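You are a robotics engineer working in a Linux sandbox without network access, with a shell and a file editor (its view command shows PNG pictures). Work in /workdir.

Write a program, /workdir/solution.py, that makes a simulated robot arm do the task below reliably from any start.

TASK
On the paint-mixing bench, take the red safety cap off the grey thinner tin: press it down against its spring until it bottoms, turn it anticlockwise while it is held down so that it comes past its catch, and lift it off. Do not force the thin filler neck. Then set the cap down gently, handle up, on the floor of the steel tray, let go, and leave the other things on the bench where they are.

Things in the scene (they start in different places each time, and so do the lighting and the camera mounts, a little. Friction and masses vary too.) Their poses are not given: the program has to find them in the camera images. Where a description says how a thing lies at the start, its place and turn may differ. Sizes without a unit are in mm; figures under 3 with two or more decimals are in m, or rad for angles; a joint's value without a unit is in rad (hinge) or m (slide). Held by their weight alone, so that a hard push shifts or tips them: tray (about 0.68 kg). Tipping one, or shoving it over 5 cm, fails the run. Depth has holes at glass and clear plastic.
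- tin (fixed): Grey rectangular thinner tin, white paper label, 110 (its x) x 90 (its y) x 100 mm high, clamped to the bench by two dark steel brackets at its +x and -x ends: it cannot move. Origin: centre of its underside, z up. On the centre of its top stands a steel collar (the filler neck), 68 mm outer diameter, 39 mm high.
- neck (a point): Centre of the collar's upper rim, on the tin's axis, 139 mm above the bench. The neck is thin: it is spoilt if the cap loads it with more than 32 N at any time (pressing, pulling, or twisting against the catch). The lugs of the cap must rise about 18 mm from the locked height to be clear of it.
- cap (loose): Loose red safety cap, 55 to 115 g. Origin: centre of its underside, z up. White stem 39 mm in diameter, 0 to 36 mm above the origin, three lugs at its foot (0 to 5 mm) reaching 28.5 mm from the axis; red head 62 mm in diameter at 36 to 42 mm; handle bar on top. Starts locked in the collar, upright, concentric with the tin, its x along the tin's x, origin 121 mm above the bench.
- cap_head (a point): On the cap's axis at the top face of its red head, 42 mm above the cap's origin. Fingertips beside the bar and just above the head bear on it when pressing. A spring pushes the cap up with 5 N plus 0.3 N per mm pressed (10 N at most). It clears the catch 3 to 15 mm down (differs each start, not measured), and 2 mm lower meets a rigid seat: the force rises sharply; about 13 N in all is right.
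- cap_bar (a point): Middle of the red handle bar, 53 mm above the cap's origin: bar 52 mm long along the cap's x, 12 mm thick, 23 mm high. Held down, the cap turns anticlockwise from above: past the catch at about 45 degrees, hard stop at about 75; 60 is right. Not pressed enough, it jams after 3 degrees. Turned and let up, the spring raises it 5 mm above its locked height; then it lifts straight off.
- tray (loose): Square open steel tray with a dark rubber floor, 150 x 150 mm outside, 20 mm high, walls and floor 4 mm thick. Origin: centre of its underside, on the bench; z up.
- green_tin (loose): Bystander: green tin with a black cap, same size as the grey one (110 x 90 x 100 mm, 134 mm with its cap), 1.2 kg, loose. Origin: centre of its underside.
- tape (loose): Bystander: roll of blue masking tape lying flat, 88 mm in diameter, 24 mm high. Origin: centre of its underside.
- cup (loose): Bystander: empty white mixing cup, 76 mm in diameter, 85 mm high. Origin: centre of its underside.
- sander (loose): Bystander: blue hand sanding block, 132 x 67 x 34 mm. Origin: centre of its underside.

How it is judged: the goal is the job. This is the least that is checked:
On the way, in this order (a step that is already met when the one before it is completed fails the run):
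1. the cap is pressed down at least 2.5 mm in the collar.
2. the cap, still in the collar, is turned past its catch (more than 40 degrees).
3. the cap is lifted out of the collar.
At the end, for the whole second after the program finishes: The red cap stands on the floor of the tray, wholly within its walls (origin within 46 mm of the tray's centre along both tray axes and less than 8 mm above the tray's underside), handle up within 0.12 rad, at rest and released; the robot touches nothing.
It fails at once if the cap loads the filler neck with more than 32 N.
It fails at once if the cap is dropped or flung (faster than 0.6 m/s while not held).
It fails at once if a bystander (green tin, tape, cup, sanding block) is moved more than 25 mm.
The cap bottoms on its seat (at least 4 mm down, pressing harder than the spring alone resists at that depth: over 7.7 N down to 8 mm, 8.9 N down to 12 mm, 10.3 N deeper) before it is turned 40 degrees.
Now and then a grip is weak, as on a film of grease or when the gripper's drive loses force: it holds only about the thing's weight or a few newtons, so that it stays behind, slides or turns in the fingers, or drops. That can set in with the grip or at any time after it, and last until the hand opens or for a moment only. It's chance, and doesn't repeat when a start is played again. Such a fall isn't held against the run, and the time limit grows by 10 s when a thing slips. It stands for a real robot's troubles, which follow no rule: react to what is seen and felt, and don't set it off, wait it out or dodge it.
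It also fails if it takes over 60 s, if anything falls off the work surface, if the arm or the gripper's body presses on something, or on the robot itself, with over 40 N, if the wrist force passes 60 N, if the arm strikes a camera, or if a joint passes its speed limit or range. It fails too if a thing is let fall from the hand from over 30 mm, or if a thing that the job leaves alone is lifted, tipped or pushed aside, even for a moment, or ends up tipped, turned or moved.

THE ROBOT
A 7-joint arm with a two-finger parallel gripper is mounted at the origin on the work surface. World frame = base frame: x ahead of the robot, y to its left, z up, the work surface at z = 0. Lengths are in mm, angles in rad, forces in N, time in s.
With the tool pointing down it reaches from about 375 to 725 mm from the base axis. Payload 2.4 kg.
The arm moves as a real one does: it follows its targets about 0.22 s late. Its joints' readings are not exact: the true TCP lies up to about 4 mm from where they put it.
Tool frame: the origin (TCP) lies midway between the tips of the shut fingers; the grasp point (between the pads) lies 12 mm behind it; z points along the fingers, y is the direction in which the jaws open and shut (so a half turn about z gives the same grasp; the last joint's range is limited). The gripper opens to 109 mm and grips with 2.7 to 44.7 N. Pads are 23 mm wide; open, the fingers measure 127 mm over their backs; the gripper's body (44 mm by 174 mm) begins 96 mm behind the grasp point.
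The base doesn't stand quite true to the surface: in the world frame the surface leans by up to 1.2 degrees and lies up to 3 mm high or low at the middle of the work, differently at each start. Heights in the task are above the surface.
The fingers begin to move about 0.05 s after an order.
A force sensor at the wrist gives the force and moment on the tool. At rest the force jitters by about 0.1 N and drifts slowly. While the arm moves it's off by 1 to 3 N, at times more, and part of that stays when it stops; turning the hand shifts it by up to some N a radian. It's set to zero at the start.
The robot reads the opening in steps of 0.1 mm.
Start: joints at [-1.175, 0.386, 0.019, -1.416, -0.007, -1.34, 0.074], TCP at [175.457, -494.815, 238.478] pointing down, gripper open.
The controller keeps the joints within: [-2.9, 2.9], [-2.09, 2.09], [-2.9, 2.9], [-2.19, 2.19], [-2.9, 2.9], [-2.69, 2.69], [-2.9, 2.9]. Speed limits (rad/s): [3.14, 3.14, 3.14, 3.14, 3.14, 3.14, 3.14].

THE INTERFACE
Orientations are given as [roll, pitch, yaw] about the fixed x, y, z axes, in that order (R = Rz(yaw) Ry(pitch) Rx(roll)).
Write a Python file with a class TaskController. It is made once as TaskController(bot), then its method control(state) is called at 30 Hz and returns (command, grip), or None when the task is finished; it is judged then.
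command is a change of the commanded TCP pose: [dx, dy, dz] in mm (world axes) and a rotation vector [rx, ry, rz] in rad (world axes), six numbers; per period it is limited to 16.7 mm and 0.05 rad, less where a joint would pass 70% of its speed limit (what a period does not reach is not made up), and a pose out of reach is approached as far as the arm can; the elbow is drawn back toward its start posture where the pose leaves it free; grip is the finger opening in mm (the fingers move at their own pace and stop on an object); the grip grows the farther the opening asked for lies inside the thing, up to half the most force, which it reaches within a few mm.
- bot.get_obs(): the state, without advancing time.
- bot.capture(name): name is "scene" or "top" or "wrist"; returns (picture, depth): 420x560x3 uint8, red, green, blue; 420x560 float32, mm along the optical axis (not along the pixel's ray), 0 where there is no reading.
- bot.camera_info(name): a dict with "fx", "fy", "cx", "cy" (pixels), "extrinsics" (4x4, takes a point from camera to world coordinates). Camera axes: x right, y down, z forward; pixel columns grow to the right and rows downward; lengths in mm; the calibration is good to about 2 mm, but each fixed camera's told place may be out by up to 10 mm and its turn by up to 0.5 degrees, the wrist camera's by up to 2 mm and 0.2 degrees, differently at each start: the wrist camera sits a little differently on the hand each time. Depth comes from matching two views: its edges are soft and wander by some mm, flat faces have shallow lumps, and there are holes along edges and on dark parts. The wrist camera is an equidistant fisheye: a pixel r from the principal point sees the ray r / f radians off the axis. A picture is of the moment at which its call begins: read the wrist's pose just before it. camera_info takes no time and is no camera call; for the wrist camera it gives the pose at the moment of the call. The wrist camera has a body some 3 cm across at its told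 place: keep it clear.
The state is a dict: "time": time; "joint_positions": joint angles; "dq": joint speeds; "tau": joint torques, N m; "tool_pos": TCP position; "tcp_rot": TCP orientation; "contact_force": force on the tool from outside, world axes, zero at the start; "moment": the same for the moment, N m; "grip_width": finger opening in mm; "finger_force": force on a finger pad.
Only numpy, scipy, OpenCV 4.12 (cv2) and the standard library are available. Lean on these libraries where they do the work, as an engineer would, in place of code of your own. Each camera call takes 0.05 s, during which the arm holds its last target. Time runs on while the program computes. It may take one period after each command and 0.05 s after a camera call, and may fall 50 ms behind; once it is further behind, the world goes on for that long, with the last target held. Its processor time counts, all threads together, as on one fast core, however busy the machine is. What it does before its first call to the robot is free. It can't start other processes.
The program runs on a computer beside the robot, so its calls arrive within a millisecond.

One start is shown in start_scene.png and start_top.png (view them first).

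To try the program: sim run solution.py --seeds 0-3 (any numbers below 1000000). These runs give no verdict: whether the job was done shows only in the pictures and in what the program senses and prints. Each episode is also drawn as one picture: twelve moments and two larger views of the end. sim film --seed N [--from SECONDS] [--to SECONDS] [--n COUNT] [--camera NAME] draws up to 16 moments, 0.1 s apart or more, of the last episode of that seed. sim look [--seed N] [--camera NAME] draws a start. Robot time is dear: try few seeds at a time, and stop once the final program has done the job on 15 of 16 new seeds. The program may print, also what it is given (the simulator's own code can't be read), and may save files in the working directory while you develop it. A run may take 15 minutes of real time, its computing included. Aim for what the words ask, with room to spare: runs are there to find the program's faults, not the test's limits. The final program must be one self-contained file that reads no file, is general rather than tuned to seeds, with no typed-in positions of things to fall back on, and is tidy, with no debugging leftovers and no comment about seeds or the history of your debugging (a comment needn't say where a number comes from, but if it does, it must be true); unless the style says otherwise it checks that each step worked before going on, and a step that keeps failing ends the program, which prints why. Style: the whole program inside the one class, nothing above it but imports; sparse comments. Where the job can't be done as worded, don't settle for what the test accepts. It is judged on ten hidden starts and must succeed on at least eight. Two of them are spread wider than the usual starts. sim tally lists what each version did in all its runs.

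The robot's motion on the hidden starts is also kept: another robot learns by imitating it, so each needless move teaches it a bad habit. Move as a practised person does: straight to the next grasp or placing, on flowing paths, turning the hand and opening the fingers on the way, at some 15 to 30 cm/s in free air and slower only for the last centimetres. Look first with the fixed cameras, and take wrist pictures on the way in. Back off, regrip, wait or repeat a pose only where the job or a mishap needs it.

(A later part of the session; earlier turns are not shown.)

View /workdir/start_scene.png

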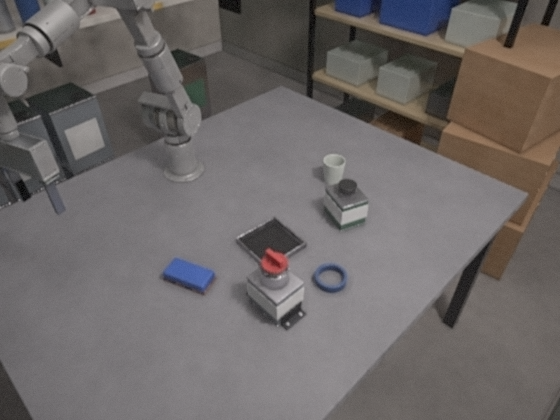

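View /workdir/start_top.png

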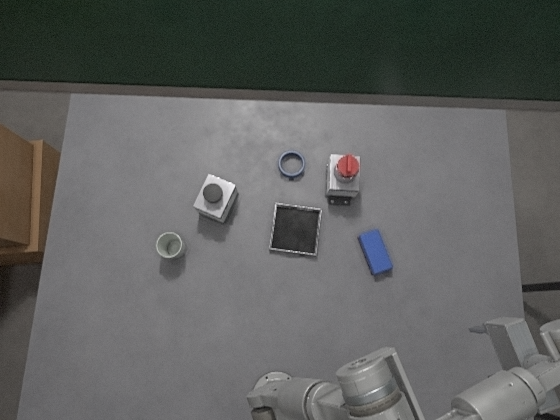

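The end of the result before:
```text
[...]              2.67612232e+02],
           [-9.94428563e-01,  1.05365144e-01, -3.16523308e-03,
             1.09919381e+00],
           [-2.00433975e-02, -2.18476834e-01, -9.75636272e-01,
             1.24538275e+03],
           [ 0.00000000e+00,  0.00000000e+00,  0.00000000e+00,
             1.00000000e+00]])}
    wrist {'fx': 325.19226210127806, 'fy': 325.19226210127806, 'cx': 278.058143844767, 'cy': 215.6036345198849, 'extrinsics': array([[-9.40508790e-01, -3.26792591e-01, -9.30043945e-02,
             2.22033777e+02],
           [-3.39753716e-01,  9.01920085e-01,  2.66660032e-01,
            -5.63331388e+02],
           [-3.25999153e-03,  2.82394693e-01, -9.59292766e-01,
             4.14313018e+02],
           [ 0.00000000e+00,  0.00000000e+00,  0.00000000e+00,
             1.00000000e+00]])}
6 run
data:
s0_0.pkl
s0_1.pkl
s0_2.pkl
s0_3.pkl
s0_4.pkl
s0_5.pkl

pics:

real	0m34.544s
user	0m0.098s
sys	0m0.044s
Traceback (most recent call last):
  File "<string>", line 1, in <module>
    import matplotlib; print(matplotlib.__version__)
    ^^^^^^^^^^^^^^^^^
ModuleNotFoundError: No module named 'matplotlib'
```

```bash
cd /workdir; cat > v0.py <<'E'
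import pickle,numpy as np,cv2
rows=[]
for k in range(6):
    d=pickle.load(open(f'data/s0_{k}.pkl','rb'))
    r=[]
    for n in ('top','scene'):
        r.append(d[n][1][:,:,::-1])
    rows.append(np.hstack(r))
cv2.imwrite('a.png',np.hstack([np.vstack(rows[:3]),np.vstack(rows[3:])]))
d=pickle.load(open('data/s0_0.pkl','rb'))
r=[]
for n in ('top','scene','wrist'):
    ci,im,dp=d[n]
    v,u=np.mgrid[:420,:560]
    x=(u-ci['cx'])/ci['fx'];y=(v-ci['cy'])/ci['fy']
    if n=='wrist':
        t=np.hypot(x,y)+1e-9; s=np.tan(t)/t; x=x*s;y=y*s
    P=np.dstack([x*dp,y*dp,dp])@ci['extrinsics'][:3,:3].T+ci['extrinsics'][:3,3]
    z=cv2.applyColorMap(np.clip((P[...,2]+20)*255/(120 if n!='wrist' else 40),0,255).astype(np.uint8),cv2.COLORMAP_JET); z[dp==0]=0
    r.append(np.vstack([im[:,:,::-1],z]))
cv2.imwrite('b.png',np.hstack(r))
E
python3 v0.py
```

View /workdir/a.png

View /workdir/b.png

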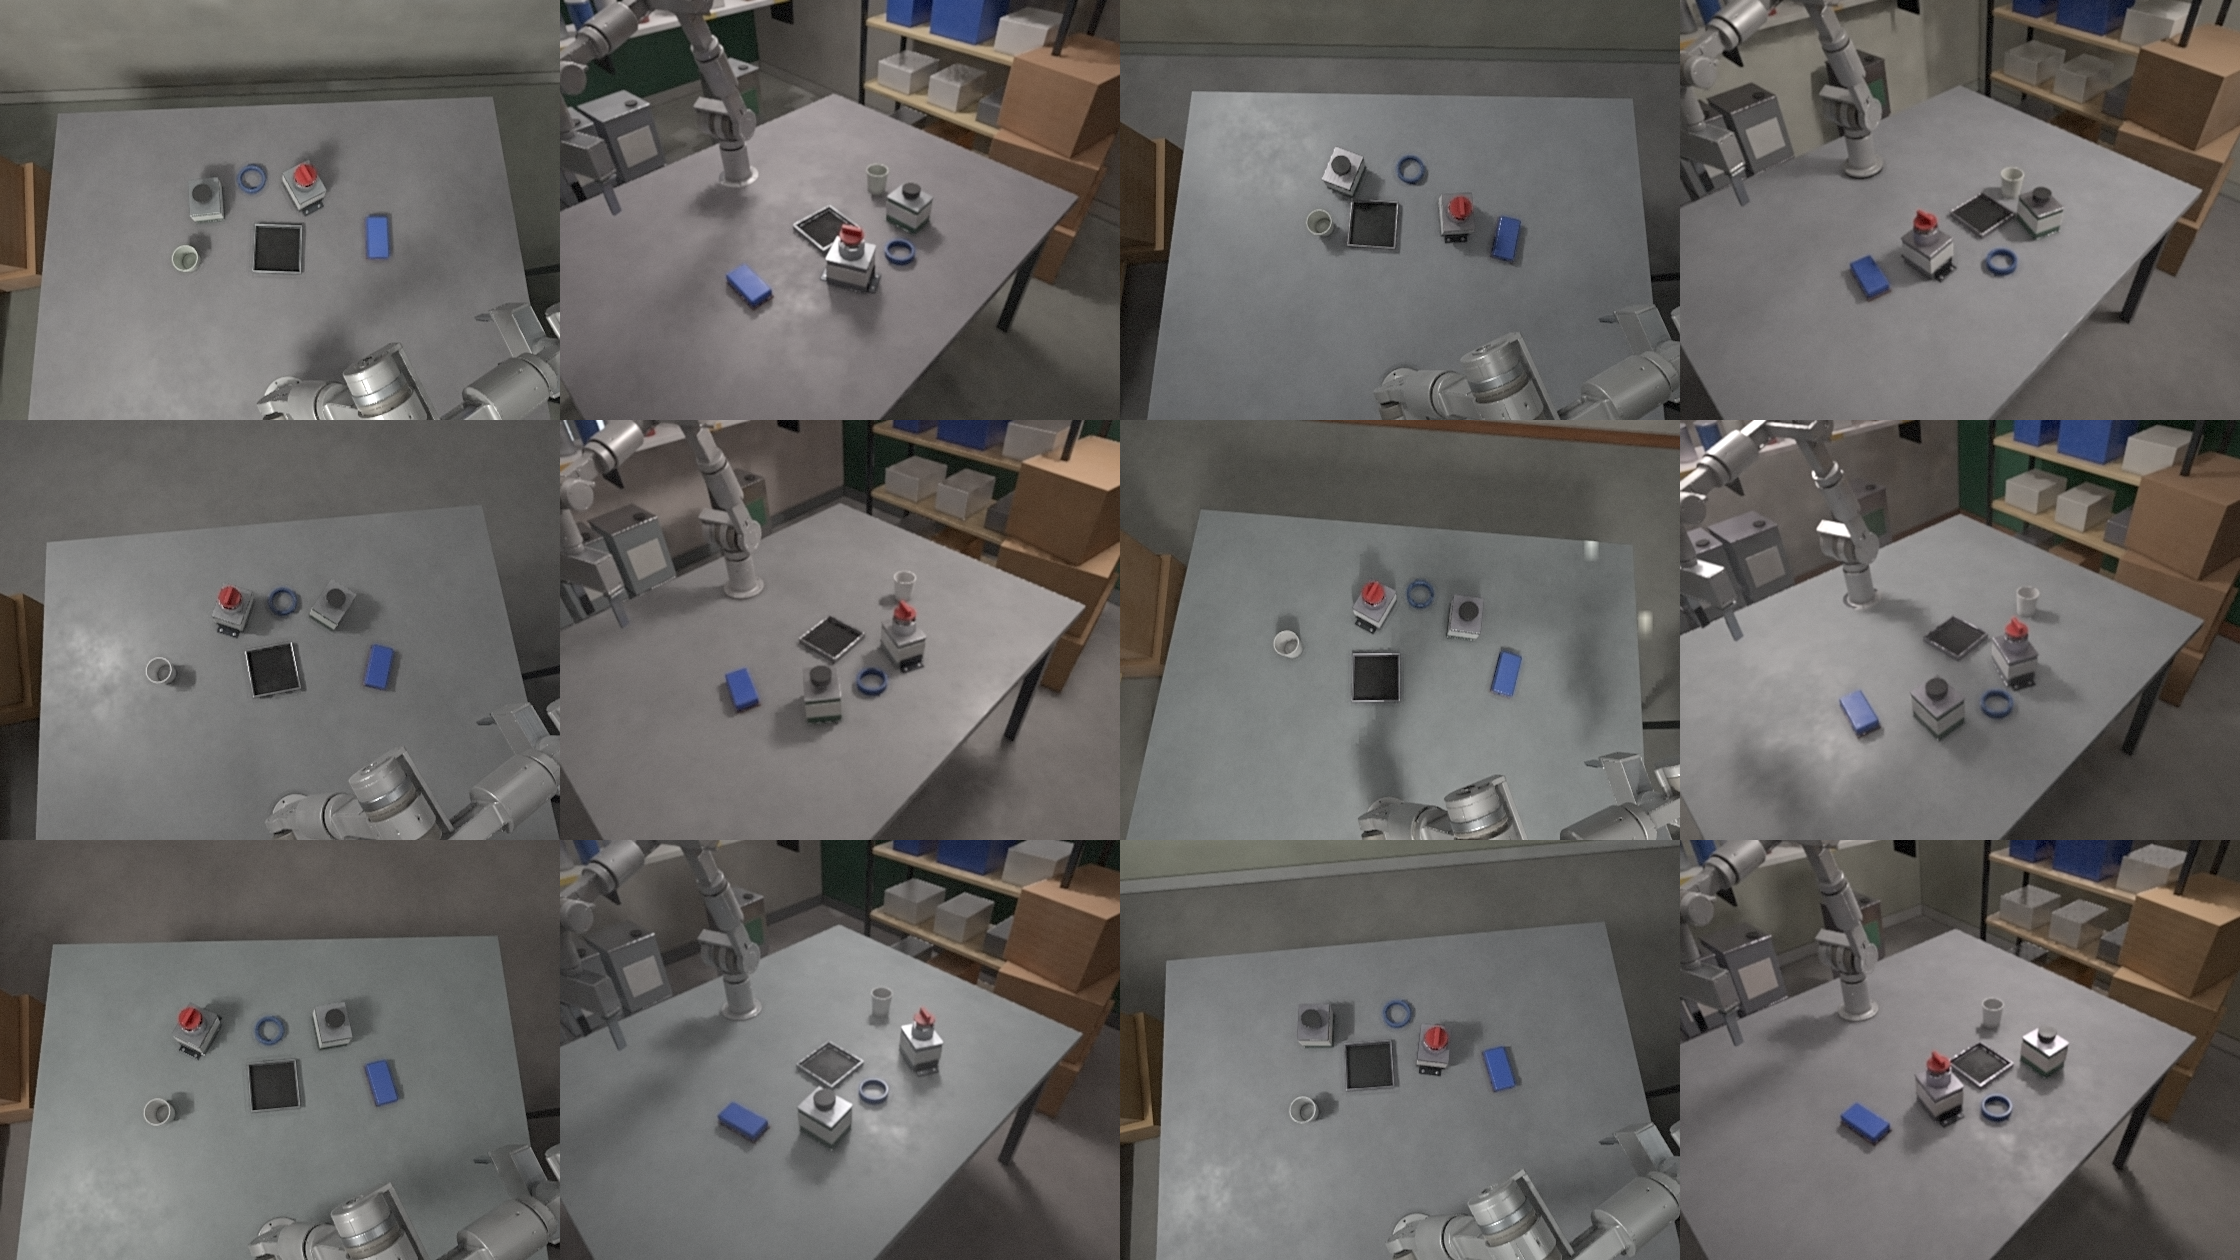

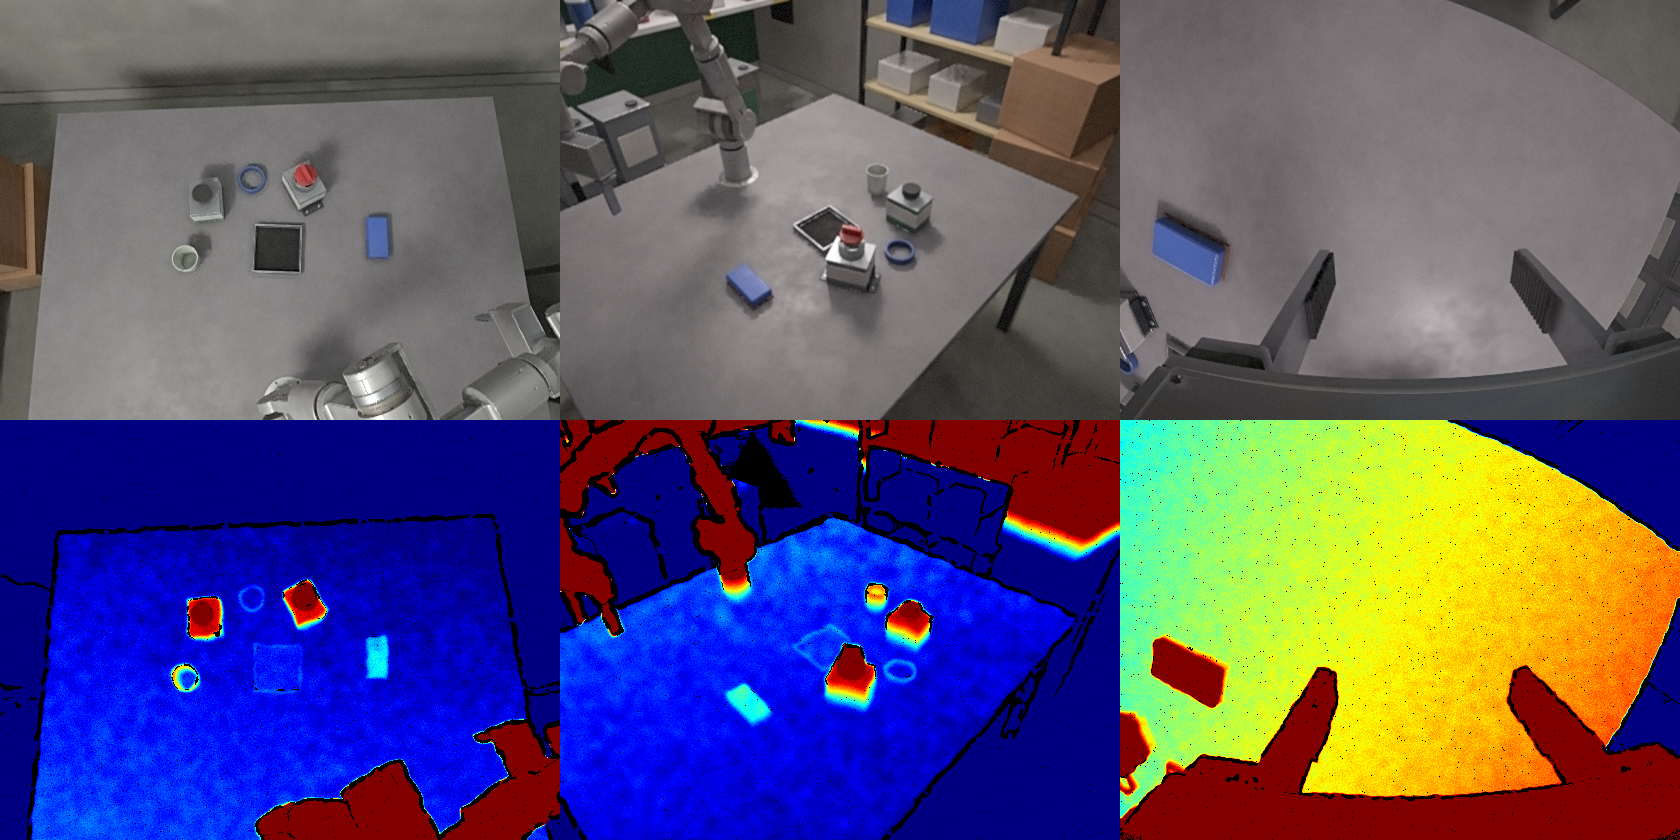

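```bash
cd /workdir; cat > probe1.py <<'E'
import numpy as np, pickle, time, os, cv2
from scipy.spatial.transform import Rotation as Rot
class TaskController:
    def __init__(self, bot):
        self.bot=bot; self.log=[]; self.pics=[]
        self.s=bot.get_obs()
        self.p=self.s['tool_pos'].copy(); self.R=Rot.from_euler('xyz',self.s['tcp_rot']); self.grip=109
        self.g=self.run()
    def shot(self,n):
        o=self.bot.get_obs(); ci=self.bot.camera_info(n); im,dp=self.bot.capture(n)
        self.pics.append((n,o,ci,im,dp)); return ci,im,dp
    def step(self,p,R):
        c=np.r_[p-self.p,(R*self.R.inv()).as_rotvec()]; self.p=p;self.R=R
        return c,self.grip
    def move(self,p,R,T,shots=()):
        p0=self.p;R0=self.R;rv=(R*R0.inv()).as_rotvec();n=int(T*30)
        for i in range(1,n+1):
            u=i/n;s=u*u*u*(10-15*u+6*u*u)
            if i in shots:self.shot('wrist')
            yield self.step(p0+(p-p0)*s,Rot.from_rotvec(rv*s)*R0)
    def run(self):
        ci,im,dp=self.shot('top')
        f=im.astype(float); m=(f[...,0]>1.7*f[...,1]+10)&(f[...,0]>1.7*f[...,2])&(dp>0)
        v,u=np.nonzero(m); z=dp[m]
        P=np.c_[(u-ci['cx'])/ci['fx']*z,(v-ci['cy'])/ci['fy']*z,z]@ci['extrinsics'][:3,:3].T+ci['extrinsics'][:3,3]
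        c=np.median(P[P[:,2]>100],0);print(c)
        R=Rot.from_euler('xyz',[np.pi,0,0])
        self.grip=36
        yield from self.move(np.r_[c[:2],270],R,3,(55,65,75,85))
        yield from self.move(self.p,R,.6,(17,))
        yield from self.move(np.r_[c[:2],215],R,.7)
        yield from self.move(self.p,R,.6,(17,))
        self.shot('scene')
        for d in ([1,0,0],[0,1,0],[0,0,1],[-1,0,0],[0,-1,0],[0,0,-1]):
            yield self.step(self.p+d,R)
            yield from self.move(self.p,R,.6)
        self.grip=0
        yield from self.move(self.p,R,1,(29,))
        yield from self.move(self.p,Rot.from_euler('xyz',[np.pi,0,1.05]),1.5)
        yield from self.move(self.p,self.R,1,(29,))
        k=len([f for f in os.listdir('/workdir/data') if f.startswith('s1_')])
        pickle.dump((self.log,self.pics),open(f'/workdir/data/s1_{k}.pkl','wb'))
    def control(self,s):
        self.s=s; self.log.append((s,self.p.copy(),self.R.as_matrix(),self.grip))
        return next(self.g,None)
E
sim run probe1.py --seeds 0-1; cat > v1.py <<'E'
import pickle,numpy as np,cv2,sys
from scipy.spatial.transform import Rotation as Rot
np.set_printoptions(precision=2,suppress=True,linewidth=200)
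log,pics=pickle.load(open(f'data/s1_0.pkl','rb'))
for s,p,R,g in log[::3]:
    print('%.2f'%s['time'],p,s['tool_pos']-p,np.degrees((Rot.from_euler('xyz',s['tcp_rot'])*Rot.from_matrix(R).inv()).as_rotvec()),s['contact_force'],s['moment'],s['grip_width'],round(s['finger_force'],1))
ims=[p[3][:,:,::-1] for p in pics[1:]]
cv2.imwrite('a.png',np.vstack([np.hstack(ims[i:i+3]) for i in (0,3,6)]))
E
python3 v1.py; ls pics
```

View /workdir/a.png

```text
seed 0: ran (14.0 s)
  peaks (forces smoothed over 0.04 s; joint_speed as a share of its limit): {'wrist_N': 1.62, 'joint_speed': 0.37}
  printed:
    [629.89116579 239.75023505 173.42352876]
seed 1: ran (14.0 s)
  peaks (forces smoothed over 0.04 s; joint_speed as a share of its limit): {'wrist_N': 1.49, 'joint_speed': 0.37}
  printed:
    [630.28219804 -61.42988309 151.15746557]
seed 0 drawn, picture: /workdir/pics/film_8_0.png
seed 1 drawn, picture: /workdir/pics/film_8_1.png
2 run
0.00 [ 177.89 -491.95  237.26] [0. 0. 0.] [-0. -0.  0.] [0. 0. 0.] [-0. -0. -0.] 108.94 0.0
0.15 [ 178.05 -491.69  237.27] [-0.12 -0.25 -0.01] [-0.   -0.01 -0.02] [ 0.17  0.08 -0.03] [-0.   -0.01 -0.01] 105.69 0.0
0.25 [ 179.1  -489.99  237.34] [-1.18 -1.96  0.02] [-0.01 -0.01 -0.19] [ 0.03 -0.12 -0.1 ] [ 0.   -0.01 -0.01] 92.94999999999999 0.0
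0.35 [ 181.76 -485.69  237.54] [-3.76 -6.58  0.42] [-0.13 -0.04 -0.59] [-0.17  0.23  0.36] [-0.01  0.01 -0.  ] 78.52 0.0
0.45 [ 186.57 -477.89  237.88] [ -8.33 -13.87   0.54] [-0.35 -0.07 -1.24] [ 0.1  -0.24  0.13] [-0.    0.    0.01] 63.83 0.0
0.55 [ 193.93 -465.98  238.42] [-15.76 -22.2    0.32] [-0.42  0.04 -2.23] [-1.24 -0.34 -0.95] [-0.03  0.09 -0.  ] 49.13999999999999 0.0
0.65 [ 204.07 -449.57  239.15] [-20.24 -30.15   0.03] [-0.39  0.01 -2.99] [-0.48  0.73  0.09] [-0.03  0.01  0.  ] 38.089999999999996 0.0
0.75 [ 217.09 -428.5   240.09] [-25.16 -38.9   -0.29] [-0.37  0.03 -3.77] [-2.17 -1.31  0.65] [-0.03  0.02  0.01] 36.269999999999996 0.0
0.85 [ 232.97 -402.78  241.25] [-30.08 -48.13  -0.6 ] [-0.36  0.01 -4.6 ] [ 0.06 -1.68  0.12] [-0.03 -0.   -0.01] 36.00999999999999 0.0
0.95 [ 251.6  -372.63  242.6 ] [-35.29 -57.58  -0.87] [-0.35 -0.02 -5.49] [-1.19 -1.41 -1.19] [-0.02  0.02 -0.01] 36.00999999999999 0.0
1.05 [ 272.75 -338.38  244.13] [-40.21 -66.65  -1.11] [-0.35 -0.05 -6.35] [-0.35  0.06  0.34] [-0.03  0.03 -0.01] 36.00999999999999 0.0
1.15 [ 296.13 -300.54  245.82] [-44.6  -75.03  -1.35] [-0.33 -0.09 -7.14] [ 0.5  -0.14 -0.12] [-0.04  0.03 -0.01] 36.00999999999999 0.0
1.25 [ 321.37 -259.68  247.65] [-48.35 -82.45  -1.59] [-0.32 -0.14 -7.83] [-0.96 -0.11  0.07] [-0.02  0.02  0.  ] 36.00999999999999 0.0
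1.35 [ 348.05 -216.49  249.58] [-51.48 -88.66  -1.81] [-0.29 -0.17 -8.4 ] [-1.43  1.65 -2.8 ] [-0.02  0.02  0.01] 36.00999999999999 0.0
1.45 [ 375.72 -171.7   251.59] [-54.46 -93.5   -2.04] [-0.23 -0.11 -8.82] [-0.61 -2.18 -0.35] [-0.01  0.03 -0.  ] 36.00999999999999 0.0
1.55 [ 403.89 -126.1   253.63] [-56.79 -97.46  -2.26] [-0.23 -0.08 -9.  ] [-0.83  1.38  0.46] [-0.    0.01  0.  ] 36.00999999999999 0.0
1.65 [432.06 -80.5  255.67] [ -58.26 -100.27   -3.18] [-0.25 -0.2  -8.88] [0.52 1.25 0.77] [ 0.02 -0.03  0.01] 36.00999999999999 0.0
1.75 [459.72 -35.72 257.67] [ -62.41 -102.91   -2.7 ] [-0.32 -0.   -8.82] [-0.99  1.51 -0.68] [0.02 0.02 0.01] 36.00999999999999 0.0
1.85 [486.41   7.48 259.61] [ -63.29 -104.28   -2.39] [-0.39 -0.05 -8.7 ] [ 0.65 -0.72 -0.95] [0.   0.01 0.  ] 36.00999999999999 0.0
2.00 [511.65  48.34 261.43] [-52.75 -86.51  -1.45] [-0.37 -0.29 -6.57] [-0.54 -0.07  0.22] [0.03 0.02 0.01] 36.00999999999999 0.0
2.10 [535.03  86.18 263.13] [-57.35 -93.1   -1.41] [-0.52 -0.09 -7.24] [-1.53 -0.74  1.28] [-0.05  0.05  0.01] 36.00999999999999 0.0
2.20 [556.18 120.42 264.66] [-56.   -94.57  -1.02] [-0.58 -0.14 -7.47] [-2.61 -1.72  0.2 ] [-0.06  0.03 -0.  ] 36.00999999999999 0.0
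2.35 [574.81 150.58 266.01] [-42.57 -69.1   -0.09] [-0.36 -0.4  -5.04] [-0.44 -0.05 -1.08] [-0.03  0.02  0.02] 36.00999999999999 0.0
2.45 [590.69 176.29 267.16] [-43.25 -66.41   0.2 ] [-0.26 -0.39 -4.63] [-1.08  1.7  -0.61] [0.07 0.04 0.01] 36.00999999999999 0.0
2.55 [603.71 197.37 268.1 ] [-40.65 -66.52   0.5 ] [-0.46 -0.3  -4.66] [-0.98 -0.46 -0.06] [-0.03  0.01  0.01] 36.00999999999999 0.0
2.70 [613.85 213.78 268.84] [-28.87 -47.74   1.19] [-0.34 -0.48 -3.01] [-0.4   0.96 -1.26] [ 0.01 -0.02  0.02] 36.00999999999999 0.0
2.80 [621.21 225.69 269.37] [-28.19 -38.78   1.27] [-0.17 -0.41 -2.13] [ 0.16  0.37 -1.46] [0.04 0.03 0.02] 36.00999999999999 0.0
2.90 [626.02 233.49 269.72] [-24.69 -35.63   1.5 ] [-0.33 -0.42 -1.89] [-0.31 -1.19  0.31] [-0.02  0.02  0.  ] 36.00999999999999 0.0
3.00 [628.68 237.79 269.91] [-20.46 -29.35   1.7 ] [-0.28 -0.45 -1.33] [-1.38 -1.84  0.28] [-0.01  0.01 -0.  ] 36.00999999999999 0.0
3.15 [629.73 239.49 269.99] [-15.94 -19.32   1.88] [-0.25 -0.42 -0.38] [-0.71 -0.22 -0.46] [0.01 0.03 0.01] 36.00999999999999 0.0
3.25 [629.89 239.75 270.  ] [-13.19 -17.03   1.76] [-0.28 -0.43 -0.21] [-0.77 -0.33  0.26] [0.02 0.03 0.  ] 36.00999999999999 0.0
3.35 [629.89 239.75 270.  ] [-11.42 -16.01   1.38] [-0.27 -0.4  -0.16] [-1.13 -0.68  0.01] [-0.    0.02  0.02] 36.00999999999999 0.0
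3.45 [629.89 239.75 270.  ] [-10.57 -15.59   1.09] [-0.24 -0.36 -0.16] [-1.29 -0.3   0.06] [0.   0.05 0.01] 36.00999999999999 0.0
3.55 [629.89 239.75 270.  ] [-10.15 -15.47   0.89] [-0.22 -0.34 -0.17] [-1.16 -0.21 -0.2 ] [0.01 0.04 0.02] 36.00999999999999 0.0
3.65 [629.89 239.75 270.  ] [-10.05 -15.45   0.78] [-0.22 -0.31 -0.18] [-1.3  -0.15 -0.28] [-0.01  0.05  0.  ] 36.00999999999999 0.0
3.75 [629.89 239.75 270.  ] [-10.12 -15.46   0.72] [-0.22 -0.27 -0.19] [-1.23 -0.14 -0.47] [-0.    0.05  0.01] 36.00999999999999 0.0
3.90 [629.89 239.75 270.  ] [-10.01 -15.22   0.68] [-0.2  -0.29 -0.18] [-1.13 -0.42 -0.39] [0.01 0.04 0.02] 36.00999999999999 0.0
4.00 [629.89 239.75 268.72] [ -9.97 -15.15   1.93] [-0.2  -0.29 -0.18] [-1.43 -0.08 -0.24] [-0.    0.04  0.02] 36.00999999999999 0.0
4.10 [629.89 239.75 262.04] [ -9.86 -15.07   8.21] [-0.18 -0.31 -0.18] [-1.12 -0.32 -0.2 ] [0.   0.05 0.02] 36.00999999999999 0.0
4.20 [629.89 239.75 249.77] [ -9.12 -14.96  18.55] [-0.12 -0.44 -0.22] [-0.44 -0.69  0.97] [-0.    0.03 -0.01] 36.00999999999999 0.0
4.30 [629.89 239.75 235.23] [ -9.14 -14.74  25.58] [-0.12 -0.43 -0.2 ] [-0.53 -0.57  0.45] [-0.    0.04  0.01] 36.00999999999999 0.0
4.40 [629.89 239.75 222.96] [ -9.42 -14.73  26.53] [-0.16 -0.36 -0.17] [-1.74  0.14 -0.01] [-0.    0.03  0.01] 36.00999999999999 0.0
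4.50 [629.89 239.75 216.28] [ -9.52 -14.75  21.03] [-0.18 -0.32 -0.17] [-0.83 -0.31 -0.79] [-0.01  0.03  0.01] 36.00999999999999 0.0
4.60 [629.89 239.75 215.  ] [ -9.61 -14.79  12.1 ] [-0.18 -0.3  -0.17] [-0.45  0.12 -0.39] [-0.01  0.04  0.  ] 36.00999999999999 0.0
4.70 [629.89 239.75 215.  ] [ -9.8  -14.69   5.83] [-0.17 -0.29 -0.15] [-1.08 -0.79 -0.01] [-0.    0.02  0.  ] 36.00999999999999 0.0
4.80 [629.89 239.75 215.  ] [-10.05 -13.85   2.95] [-0.11 -0.29 -0.08] [-1.15 -0.52 -0.58] [-0.01  0.04  0.01] 36.00999999999999 0.0
4.90 [629.89 239.75 215.  ] [-10.16 -12.65   1.7 ] [-0.01 -0.32  0.  ] [-0.85 -0.2  -0.17] [0.   0.04 0.03] 36.00999999999999 0.0
5.00 [629.89 239.75 215.  ] [ -9.93 -13.72   1.15] [-0.09 -0.34 -0.07] [-0.86 -0.52 -0.22] [-0.01  0.04  0.  ] 36.00999999999999 0.0
5.10 [629.89 239.75 215.  ] [-10.24 -14.39   0.59] [-0.15 -0.28 -0.11] [-1.26 -0.27 -0.37] [-0.    0.05  0.  ] 36.00999999999999 0.0
5.25 [629.89 239.75 215.  ] [-10.83 -14.97  -0.17] [-0.23 -0.18 -0.12] [-1.11 -0.92  0.  ] [-0.01  0.04  0.01] 36.00999999999999 0.0
5.40 [630.89 239.75 215.  ] [-11.48 -15.04   0.14] [-0.22 -0.21 -0.14] [-1.2  -0.01 -0.36] [-0.01  0.04  0.01] 36.00999999999999 0.0
5.50 [630.89 239.75 215.  ] [-10.66 -15.     0.34] [-0.2  -0.27 -0.16] [-1.15 -0.52 -0.21] [-0.01  0.03  0.01] 36.00999999999999 0.0
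5.60 [630.89 239.75 215.  ] [-10.19 -14.94   0.44] [-0.18 -0.3  -0.16] [-1.05 -0.4  -0.16] [-0.01  0.03  0.01] 36.00999999999999 0.0
5.70 [630.89 239.75 215.  ] [-10.03 -14.96   0.54] [-0.18 -0.3  -0.17] [-1.04 -0.34 -0.2 ] [-0.01  0.02 -0.  ] 36.00999999999999 0.0
5.80 [630.89 239.75 215.  ] [ -9.97 -14.97   0.6 ] [-0.18 -0.3  -0.17] [-0.91 -0.3  -0.26] [-0.    0.03  0.01] 36.00999999999999 0.0
5.90 [630.89 239.75 215.  ] [ -9.93 -14.96   0.63] [-0.18 -0.31 -0.17] [-0.89 -0.35 -0.15] [ 0.    0.03 -0.  ] 36.00999999999999 0.0
6.00 [630.89 240.75 215.  ] [ -9.94 -15.97   0.64] [-0.19 -0.3  -0.17] [-0.7  -0.27 -0.12] [-0.    0.03  0.01] 36.00999999999999 0.0
6.10 [630.89 240.75 215.  ] [ -9.93 -15.62   0.66] [-0.19 -0.3  -0.17] [-0.81  0.1  -0.25] [0.01 0.04 0.02] 36.00999999999999 0.0
6.20 [630.89 240.75 215.  ] [ -9.95 -15.23   0.66] [-0.18 -0.3  -0.17] [-0.78 -0.19 -0.21] [ 0.    0.04 -0.01] 36.00999999999999 0.0
6.30 [630.89 240.75 215.  ] [ -9.95 -15.06   0.67] [-0.18 -0.3  -0.17] [-0.88 -0.31 -0.36] [-0.01  0.03 -0.  ] 36.00999999999999 0.0
6.40 [630.89 240.75 215.  ] [ -9.95 -14.99   0.67] [-0.18 -0.3  -0.17] [-0.77 -0.27 -0.38] [-0.    0.03  0.01] 36.00999999999999 0.0
6.50 [630.89 240.75 215.  ] [ -9.93 -15.01   0.69] [-0.18 -0.3  -0.17] [-0.72 -0.12 -0.3 ] [-0.01  0.02  0.01] 36.00999999999999 0.0
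6.60 [630.89 240.75 216.  ] [ -9.96 -15.01  -0.33] [-0.19 -0.3  -0.17] [-0.75 -0.27 -0.27] [0.01 0.01 0.01] 36.00999999999999 0.0
6.70 [630.89 240.75 216.  ] [ -9.92 -14.97  -0.1 ] [-0.18 -0.3  -0.17] [-0.45 -0.07 -0.2 ] [0.   0.04 0.01] 36.00999999999999 0.0
6.80 [630.89 240.75 216.  ] [ -9.89 -14.97   0.32] [-0.18 -0.31 -0.17] [-1.07 -0.12 -0.28] [0.   0.03 0.  ] 36.00999999999999 0.0
6.90 [630.89 240.75 216.  ] [ -9.9  -14.98   0.51] [-0.18 -0.31 -0.17] [-1.15 -0.11 -0.03] [-0.    0.04  0.  ] 36.00999999999999 0.0
7.00 [630.89 240.75 216.  ] [ -9.9  -14.98   0.62] [-0.18 -0.31 -0.17] [-1.07  0.14 -0.3 ] [ 0.    0.04 -0.  ] 36.00999999999999 0.0
7.10 [630.89 240.75 216.  ] [ -9.91 -14.96   0.66] [-0.18 -0.31 -0.17] [-1.07  0.09 -0.3 ] [-0.01  0.04  0.  ] 36.00999999999999 0.0
7.20 [630.89 240.75 216.  ] [ -9.91 -14.99   0.67] [-0.18 -0.31 -0.18] [-1.06  0.08 -0.37] [-0.    0.04  0.01] 36.00999999999999 0.0
7.30 [629.89 240.75 216.  ] [ -9.   -14.99   0.66] [-0.18 -0.3  -0.18] [-0.98 -0.11 -0.41] [-0.02  0.02  0.01] 36.00999999999999 0.0
7.40 [629.89 240.75 216.  ] [ -9.22 -14.93   0.71] [-0.18 -0.29 -0.18] [-1.01 -0.21 -0.11] [-0.    0.03  0.01] 36.00999999999999 0.0
7.50 [629.89 240.75 216.  ] [ -9.23 -14.81   0.7 ] [-0.17 -0.32 -0.19] [-0.8  -0.33 -0.25] [-0.01  0.02  0.  ] 36.00999999999999 0.0
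7.60 [629.89 240.75 216.  ] [ -9.27 -14.79   0.72] [-0.16 -0.33 -0.18] [-0.75 -0.19 -0.36] [-0.01  0.03  0.  ] 36.00999999999999 0.0
7.70 [629.89 240.75 216.  ] [ -9.4  -14.8    0.72] [-0.16 -0.33 -0.18] [-0.72 -0.1  -0.39] [-0.    0.02 -0.01] 36.00999999999999 0.0
7.80 [629.89 240.75 216.  ] [ -9.53 -14.85   0.75] [-0.17 -0.33 -0.18] [-0.53  0.1  -0.38] [ 0.01  0.02 -0.  ] 36.00999999999999 0.0
7.90 [629.89 239.75 216.  ] [ -9.67 -13.88   0.78] [-0.17 -0.33 -0.18] [-0.66  0.09 -0.25] [0.01 0.04 0.01] 36.00999999999999 0.0
8.00 [629.89 239.75 216.  ] [ -9.77 -14.28   0.63] [-0.18 -0.31 -0.17] [-0.93 -0.21 -0.17] [0.01 0.03 0.  ] 36.00999999999999 0.0
8.10 [629.89 239.75 216.  ] [ -9.81 -14.7    0.55] [-0.19 -0.3  -0.18] [-0.51  0.11  0.  ] [-0.    0.02  0.01] 36.00999999999999 0.0
8.20 [629.89 239.75 216.  ] [ -9.86 -14.88   0.58] [-0.18 -0.3  -0.18] [-0.69 -0.07 -0.1 ] [-0.01  0.01 -0.  ] 36.00999999999999 0.0
8.30 [629.89 239.75 216.  ] [ -9.98 -14.98   0.59] [-0.19 -0.29 -0.17] [-0.64 -0.17 -0.07] [0.01 0.01 0.  ] 36.00999999999999 0.0
8.40 [629.89 239.75 216.  ] [-10.09 -15.03   0.63] [-0.19 -0.29 -0.17] [-0.87 -0.29  0.1 ] [0.01 0.02 0.02] 36.00999999999999 0.0
8.50 [629.89 239.75 215.  ] [-10.22 -15.08   1.64] [-0.2  -0.28 -0.17] [-0.69 -0.11  0.02] [0.01 0.02 0.02] 36.00999999999999 0.0
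8.60 [629.89 239.75 215.  ] [-10.15 -15.04   1.65] [-0.18 -0.31 -0.17] [-0.73 -0.38 -0.12] [-0.    0.03  0.01] 36.00999999999999 0.0
8.70 [629.89 239.75 215.  ] [ -9.97 -14.98   1.68] [-0.17 -0.35 -0.17] [-0.85 -0.34 -0.02] [0.   0.03 0.  ] 36.00999999999999 0.0
8.80 [629.89 239.75 215.  ] [ -9.9  -15.     1.66] [-0.16 -0.37 -0.17] [-0.73 -0.25 -0.06] [-0.    0.03  0.  ] 36.00999999999999 0.0
8.90 [629.89 239.75 215.  ] [ -9.93 -14.99   1.28] [-0.17 -0.35 -0.17] [-0.94 -0.32 -0.21] [-0.01  0.04 -0.  ] 36.00999999999999 0.0
9.00 [629.89 239.75 215.  ] [-10.01 -15.01   0.94] [-0.18 -0.32 -0.17] [-1.04 -0.51  0.12] [-0.01  0.03  0.  ] 36.00999999999999 0.0
9.10 [629.89 239.75 215.  ] [-10.11 -15.06   0.68] [-0.19 -0.29 -0.17] [-1.24 -0.41 -0.12] [-0.02  0.04  0.  ] 36.00999999999999 0.0
9.20 [629.89 239.75 215.  ] [-10.2  -15.09   0.49] [-0.2  -0.27 -0.17] [-1.   -0.53 -0.09] [0.01 0.04 0.  ] 32.76 0.0
9.30 [629.89 239.75 215.  ] [-10.29 -15.12   0.32] [-0.21 -0.25 -0.17] [-1.01 -0.46  0.05] [-0.01  0.03  0.01] 20.02 0.0
9.40 [629.89 239.75 215.  ] [-10.38 -15.17   0.22] [-0.22 -0.24 -0.17] [-0.96 -0.36  0.09] [0.   0.02 0.01] 5.72 0.0
9.50 [629.89 239.75 215.  ] [-10.42 -15.16   0.19] [-0.22 -0.23 -0.17] [-1.08 -0.33 -0.15] [0.   0.03 0.02] 0.65 0.0
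9.60 [629.89 239.75 215.  ] [-10.24 -15.1    0.36] [-0.21 -0.26 -0.17] [-0.81 -0.52  0.21] [-0.    0.03  0.01] 0.5199999999999999 0.0
9.70 [629.89 239.75 215.  ] [-10.1  -15.03   0.5 ] [-0.2  -0.28 -0.17] [-0.97 -0.57 -0.04] [0.   0.03 0.01] 0.5199999999999999 0.0
9.80 [629.89 239.75 215.  ] [-10.03 -15.02   0.58] [-0.19 -0.29 -0.17] [-0.97 -0.51 -0.11] [-0.01  0.02  0.01] 0.5199999999999999 0.0
9.90 [629.89 239.75 215.  ] [ -9.97 -15.     0.61] [-0.19 -0.3  -0.17] [-1.05 -0.5  -0.03] [-0.01  0.02  0.  ] 0.5199999999999999 0.0
10.00 [629.89 239.75 215.  ] [ -9.97 -14.98   0.64] [-0.19 -0.3  -0.17] [-0.93 -0.68  0.04] [-0.01  0.05  0.01] 0.5199999999999999 0.0
10.15 [629.89 239.75 215.  ] [ -9.93 -14.99   0.67] [-0.18 -0.3  -0.17] [-0.95 -0.58  0.04] [-0.01  0.04  0.01] 0.5199999999999999 0.0
10.25 [629.89 239.75 215.  ] [ -9.95 -14.98   0.66] [-0.18 -0.3  -0.33] [-1.11 -0.62  0.2 ] [-0.02  0.04  0.02] 0.5199999999999999 0.0
10.35 [629.89 239.75 215.  ] [ -9.93 -14.98   0.67] [-0.18 -0.31 -1.24] [-0.97 -0.81 -0.01] [-0.02  0.02  0.01] 0.5199999999999999 0.0
10.45 [629.89 239.75 215.  ] [ -9.91 -14.96   0.67] [-0.17 -0.31 -3.13] [-1.03  0.03 -0.29] [-0.01  0.03  0.  ] 0.5199999999999999 0.0
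10.55 [629.89 239.75 215.  ] [-10.09 -14.29   0.61] [-0.15 -0.29 -5.85] [-0.76 -0.28  0.31] [ 0.    0.04 -0.01] 0.5199999999999999 0.0
10.65 [629.89 239.75 215.  ] [ -9.78 -13.75   0.5 ] [-0.12 -0.3  -8.63] [-0.45 -0.96  0.54] [-0.    0.03 -0.  ] 0.5199999999999999 0.0
10.75 [629.89 239.75 215.  ] [ -9.47 -13.58  -0.43] [ -0.11  -0.27 -11.31] [-1.2  -1.4   0.74] [-0.    0.03  0.  ] 0.5199999999999999 0.0
10.85 [629.89 239.75 215.  ] [ -9.51 -13.54  -1.37] [ -0.1   -0.2  -13.47] [-1.52 -1.21 -0.78] [0.   0.04 0.01] 0.5199999999999999 0.0
10.95 [629.89 239.75 215.  ] [ -9.48 -13.56  -1.51] [ -0.06  -0.19 -14.84] [ 0.07 -1.23 -0.26] [-0.01  0.02  0.02] 0.5199999999999999 0.0
11.05 [629.89 239.75 215.  ] [ -9.47 -13.6   -1.54] [ -0.02  -0.19 -15.24] [ 0.41 -0.34  0.05] [-0.01  0.02  0.01] 0.5199999999999999 0.0
11.15 [629.89 239.75 215.  ] [ -9.47 -13.64  -1.55] [  0.03  -0.18 -14.61] [-1.79 -0.63 -0.68] [-0.01  0.02  0.01] 0.5199999999999999 0.0
11.25 [629.89 239.75 215.  ] [ -9.42 -13.66  -1.52] [  0.07  -0.17 -12.82] [-1.   -0.31  0.32] [-0.03  0.05  0.01] 0.5199999999999999 0.0
11.35 [629.89 239.75 215.  ] [ -9.34 -13.65  -1.51] [  0.12  -0.17 -10.51] [-1.64 -1.03  0.2 ] [-0.02  0.03  0.02] 0.5199999999999999 0.0
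11.45 [629.89 239.75 215.  ] [ -9.25 -13.65  -1.51] [ 0.15 -0.18 -7.71] [-0.93 -1.57 -1.15] [-0.04  0.03  0.01] 0.5199999999999999 0.0
11.55 [629.89 239.75 215.  ] [ -9.2  -13.63  -1.48] [ 0.18 -0.19 -4.88] [-1.1  -1.   -0.28] [-0.04  0.04  0.01] 0.5199999999999999 0.0
11.65 [629.89 239.75 215.  ] [ -9.17 -13.61  -1.46] [ 0.19 -0.19 -2.55] [-0.7  -1.16  0.59] [-0.04  0.03  0.01] 0.5199999999999999 0.0
11.75 [629.89 239.75 215.  ] [ -9.11 -13.8   -1.32] [ 0.18 -0.21 -1.18] [-0.7  -1.68 -0.03] [-0.04  0.02  0.01] 0.5199999999999999 0.0
11.85 [629.89 239.75 215.  ] [ -9.04 -14.91  -0.66] [ 0.18 -0.26 -0.64] [-0.98 -1.51 -0.  ] [-0.05  0.04  0.02] 0.5199999999999999 0.0
11.95 [629.89 239.75 215.  ] [ -9.47 -15.37  -0.21] [ 0.16 -0.25 -0.39] [-0.11 -1.21 -0.39] [-0.03  0.02  0.01] 0.5199999999999999 0.0
12.05 [629.89 239.75 215.  ] [ -9.97 -15.53  -0.11] [ 0.14 -0.23 -0.27] [-0.86 -1.07 -0.58] [-0.04  0.02  0.02] 0.5199999999999999 0.0
12.15 [629.89 239.75 215.  ] [-10.53 -15.56  -0.17] [ 0.11 -0.18 -0.2 ] [-0.42 -1.15 -0.25] [-0.03  0.02  0.01] 0.5199999999999999 0.0
12.25 [629.89 239.75 215.  ] [-10.84 -15.49   0.06] [ 0.1  -0.18 -0.17] [-0.87 -0.66 -0.18] [-0.03  0.04  0.  ] 0.5199999999999999 0.0
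12.35 [629.89 239.75 215.  ] [-10.61 -15.36   0.67] [ 0.13 -0.24 -0.17] [-0.82 -0.63 -0.13] [-0.03  0.03  0.01] 0.5199999999999999 0.0
12.45 [629.89 239.75 215.  ] [-10.35 -15.19   1.27] [ 0.16 -0.32 -0.17] [-1.31 -0.91  0.04] [-0.03  0.03  0.01] 0.5199999999999999 0.0
12.55 [629.89 239.75 215.  ] [-10.18 -15.07   1.74] [ 0.18 -0.37 -0.16] [-0.76 -0.78  0.06] [-0.03  0.03  0.01] 0.5199999999999999 0.0
12.70 [629.89 239.75 215.  ] [-10.13 -15.03   2.35] [ 0.2  -0.42 -0.17] [-0.76 -1.06 -0.2 ] [-0.02  0.02  0.03] 0.5199999999999999 0.0
film_8_0.png
film_8_1.png
```

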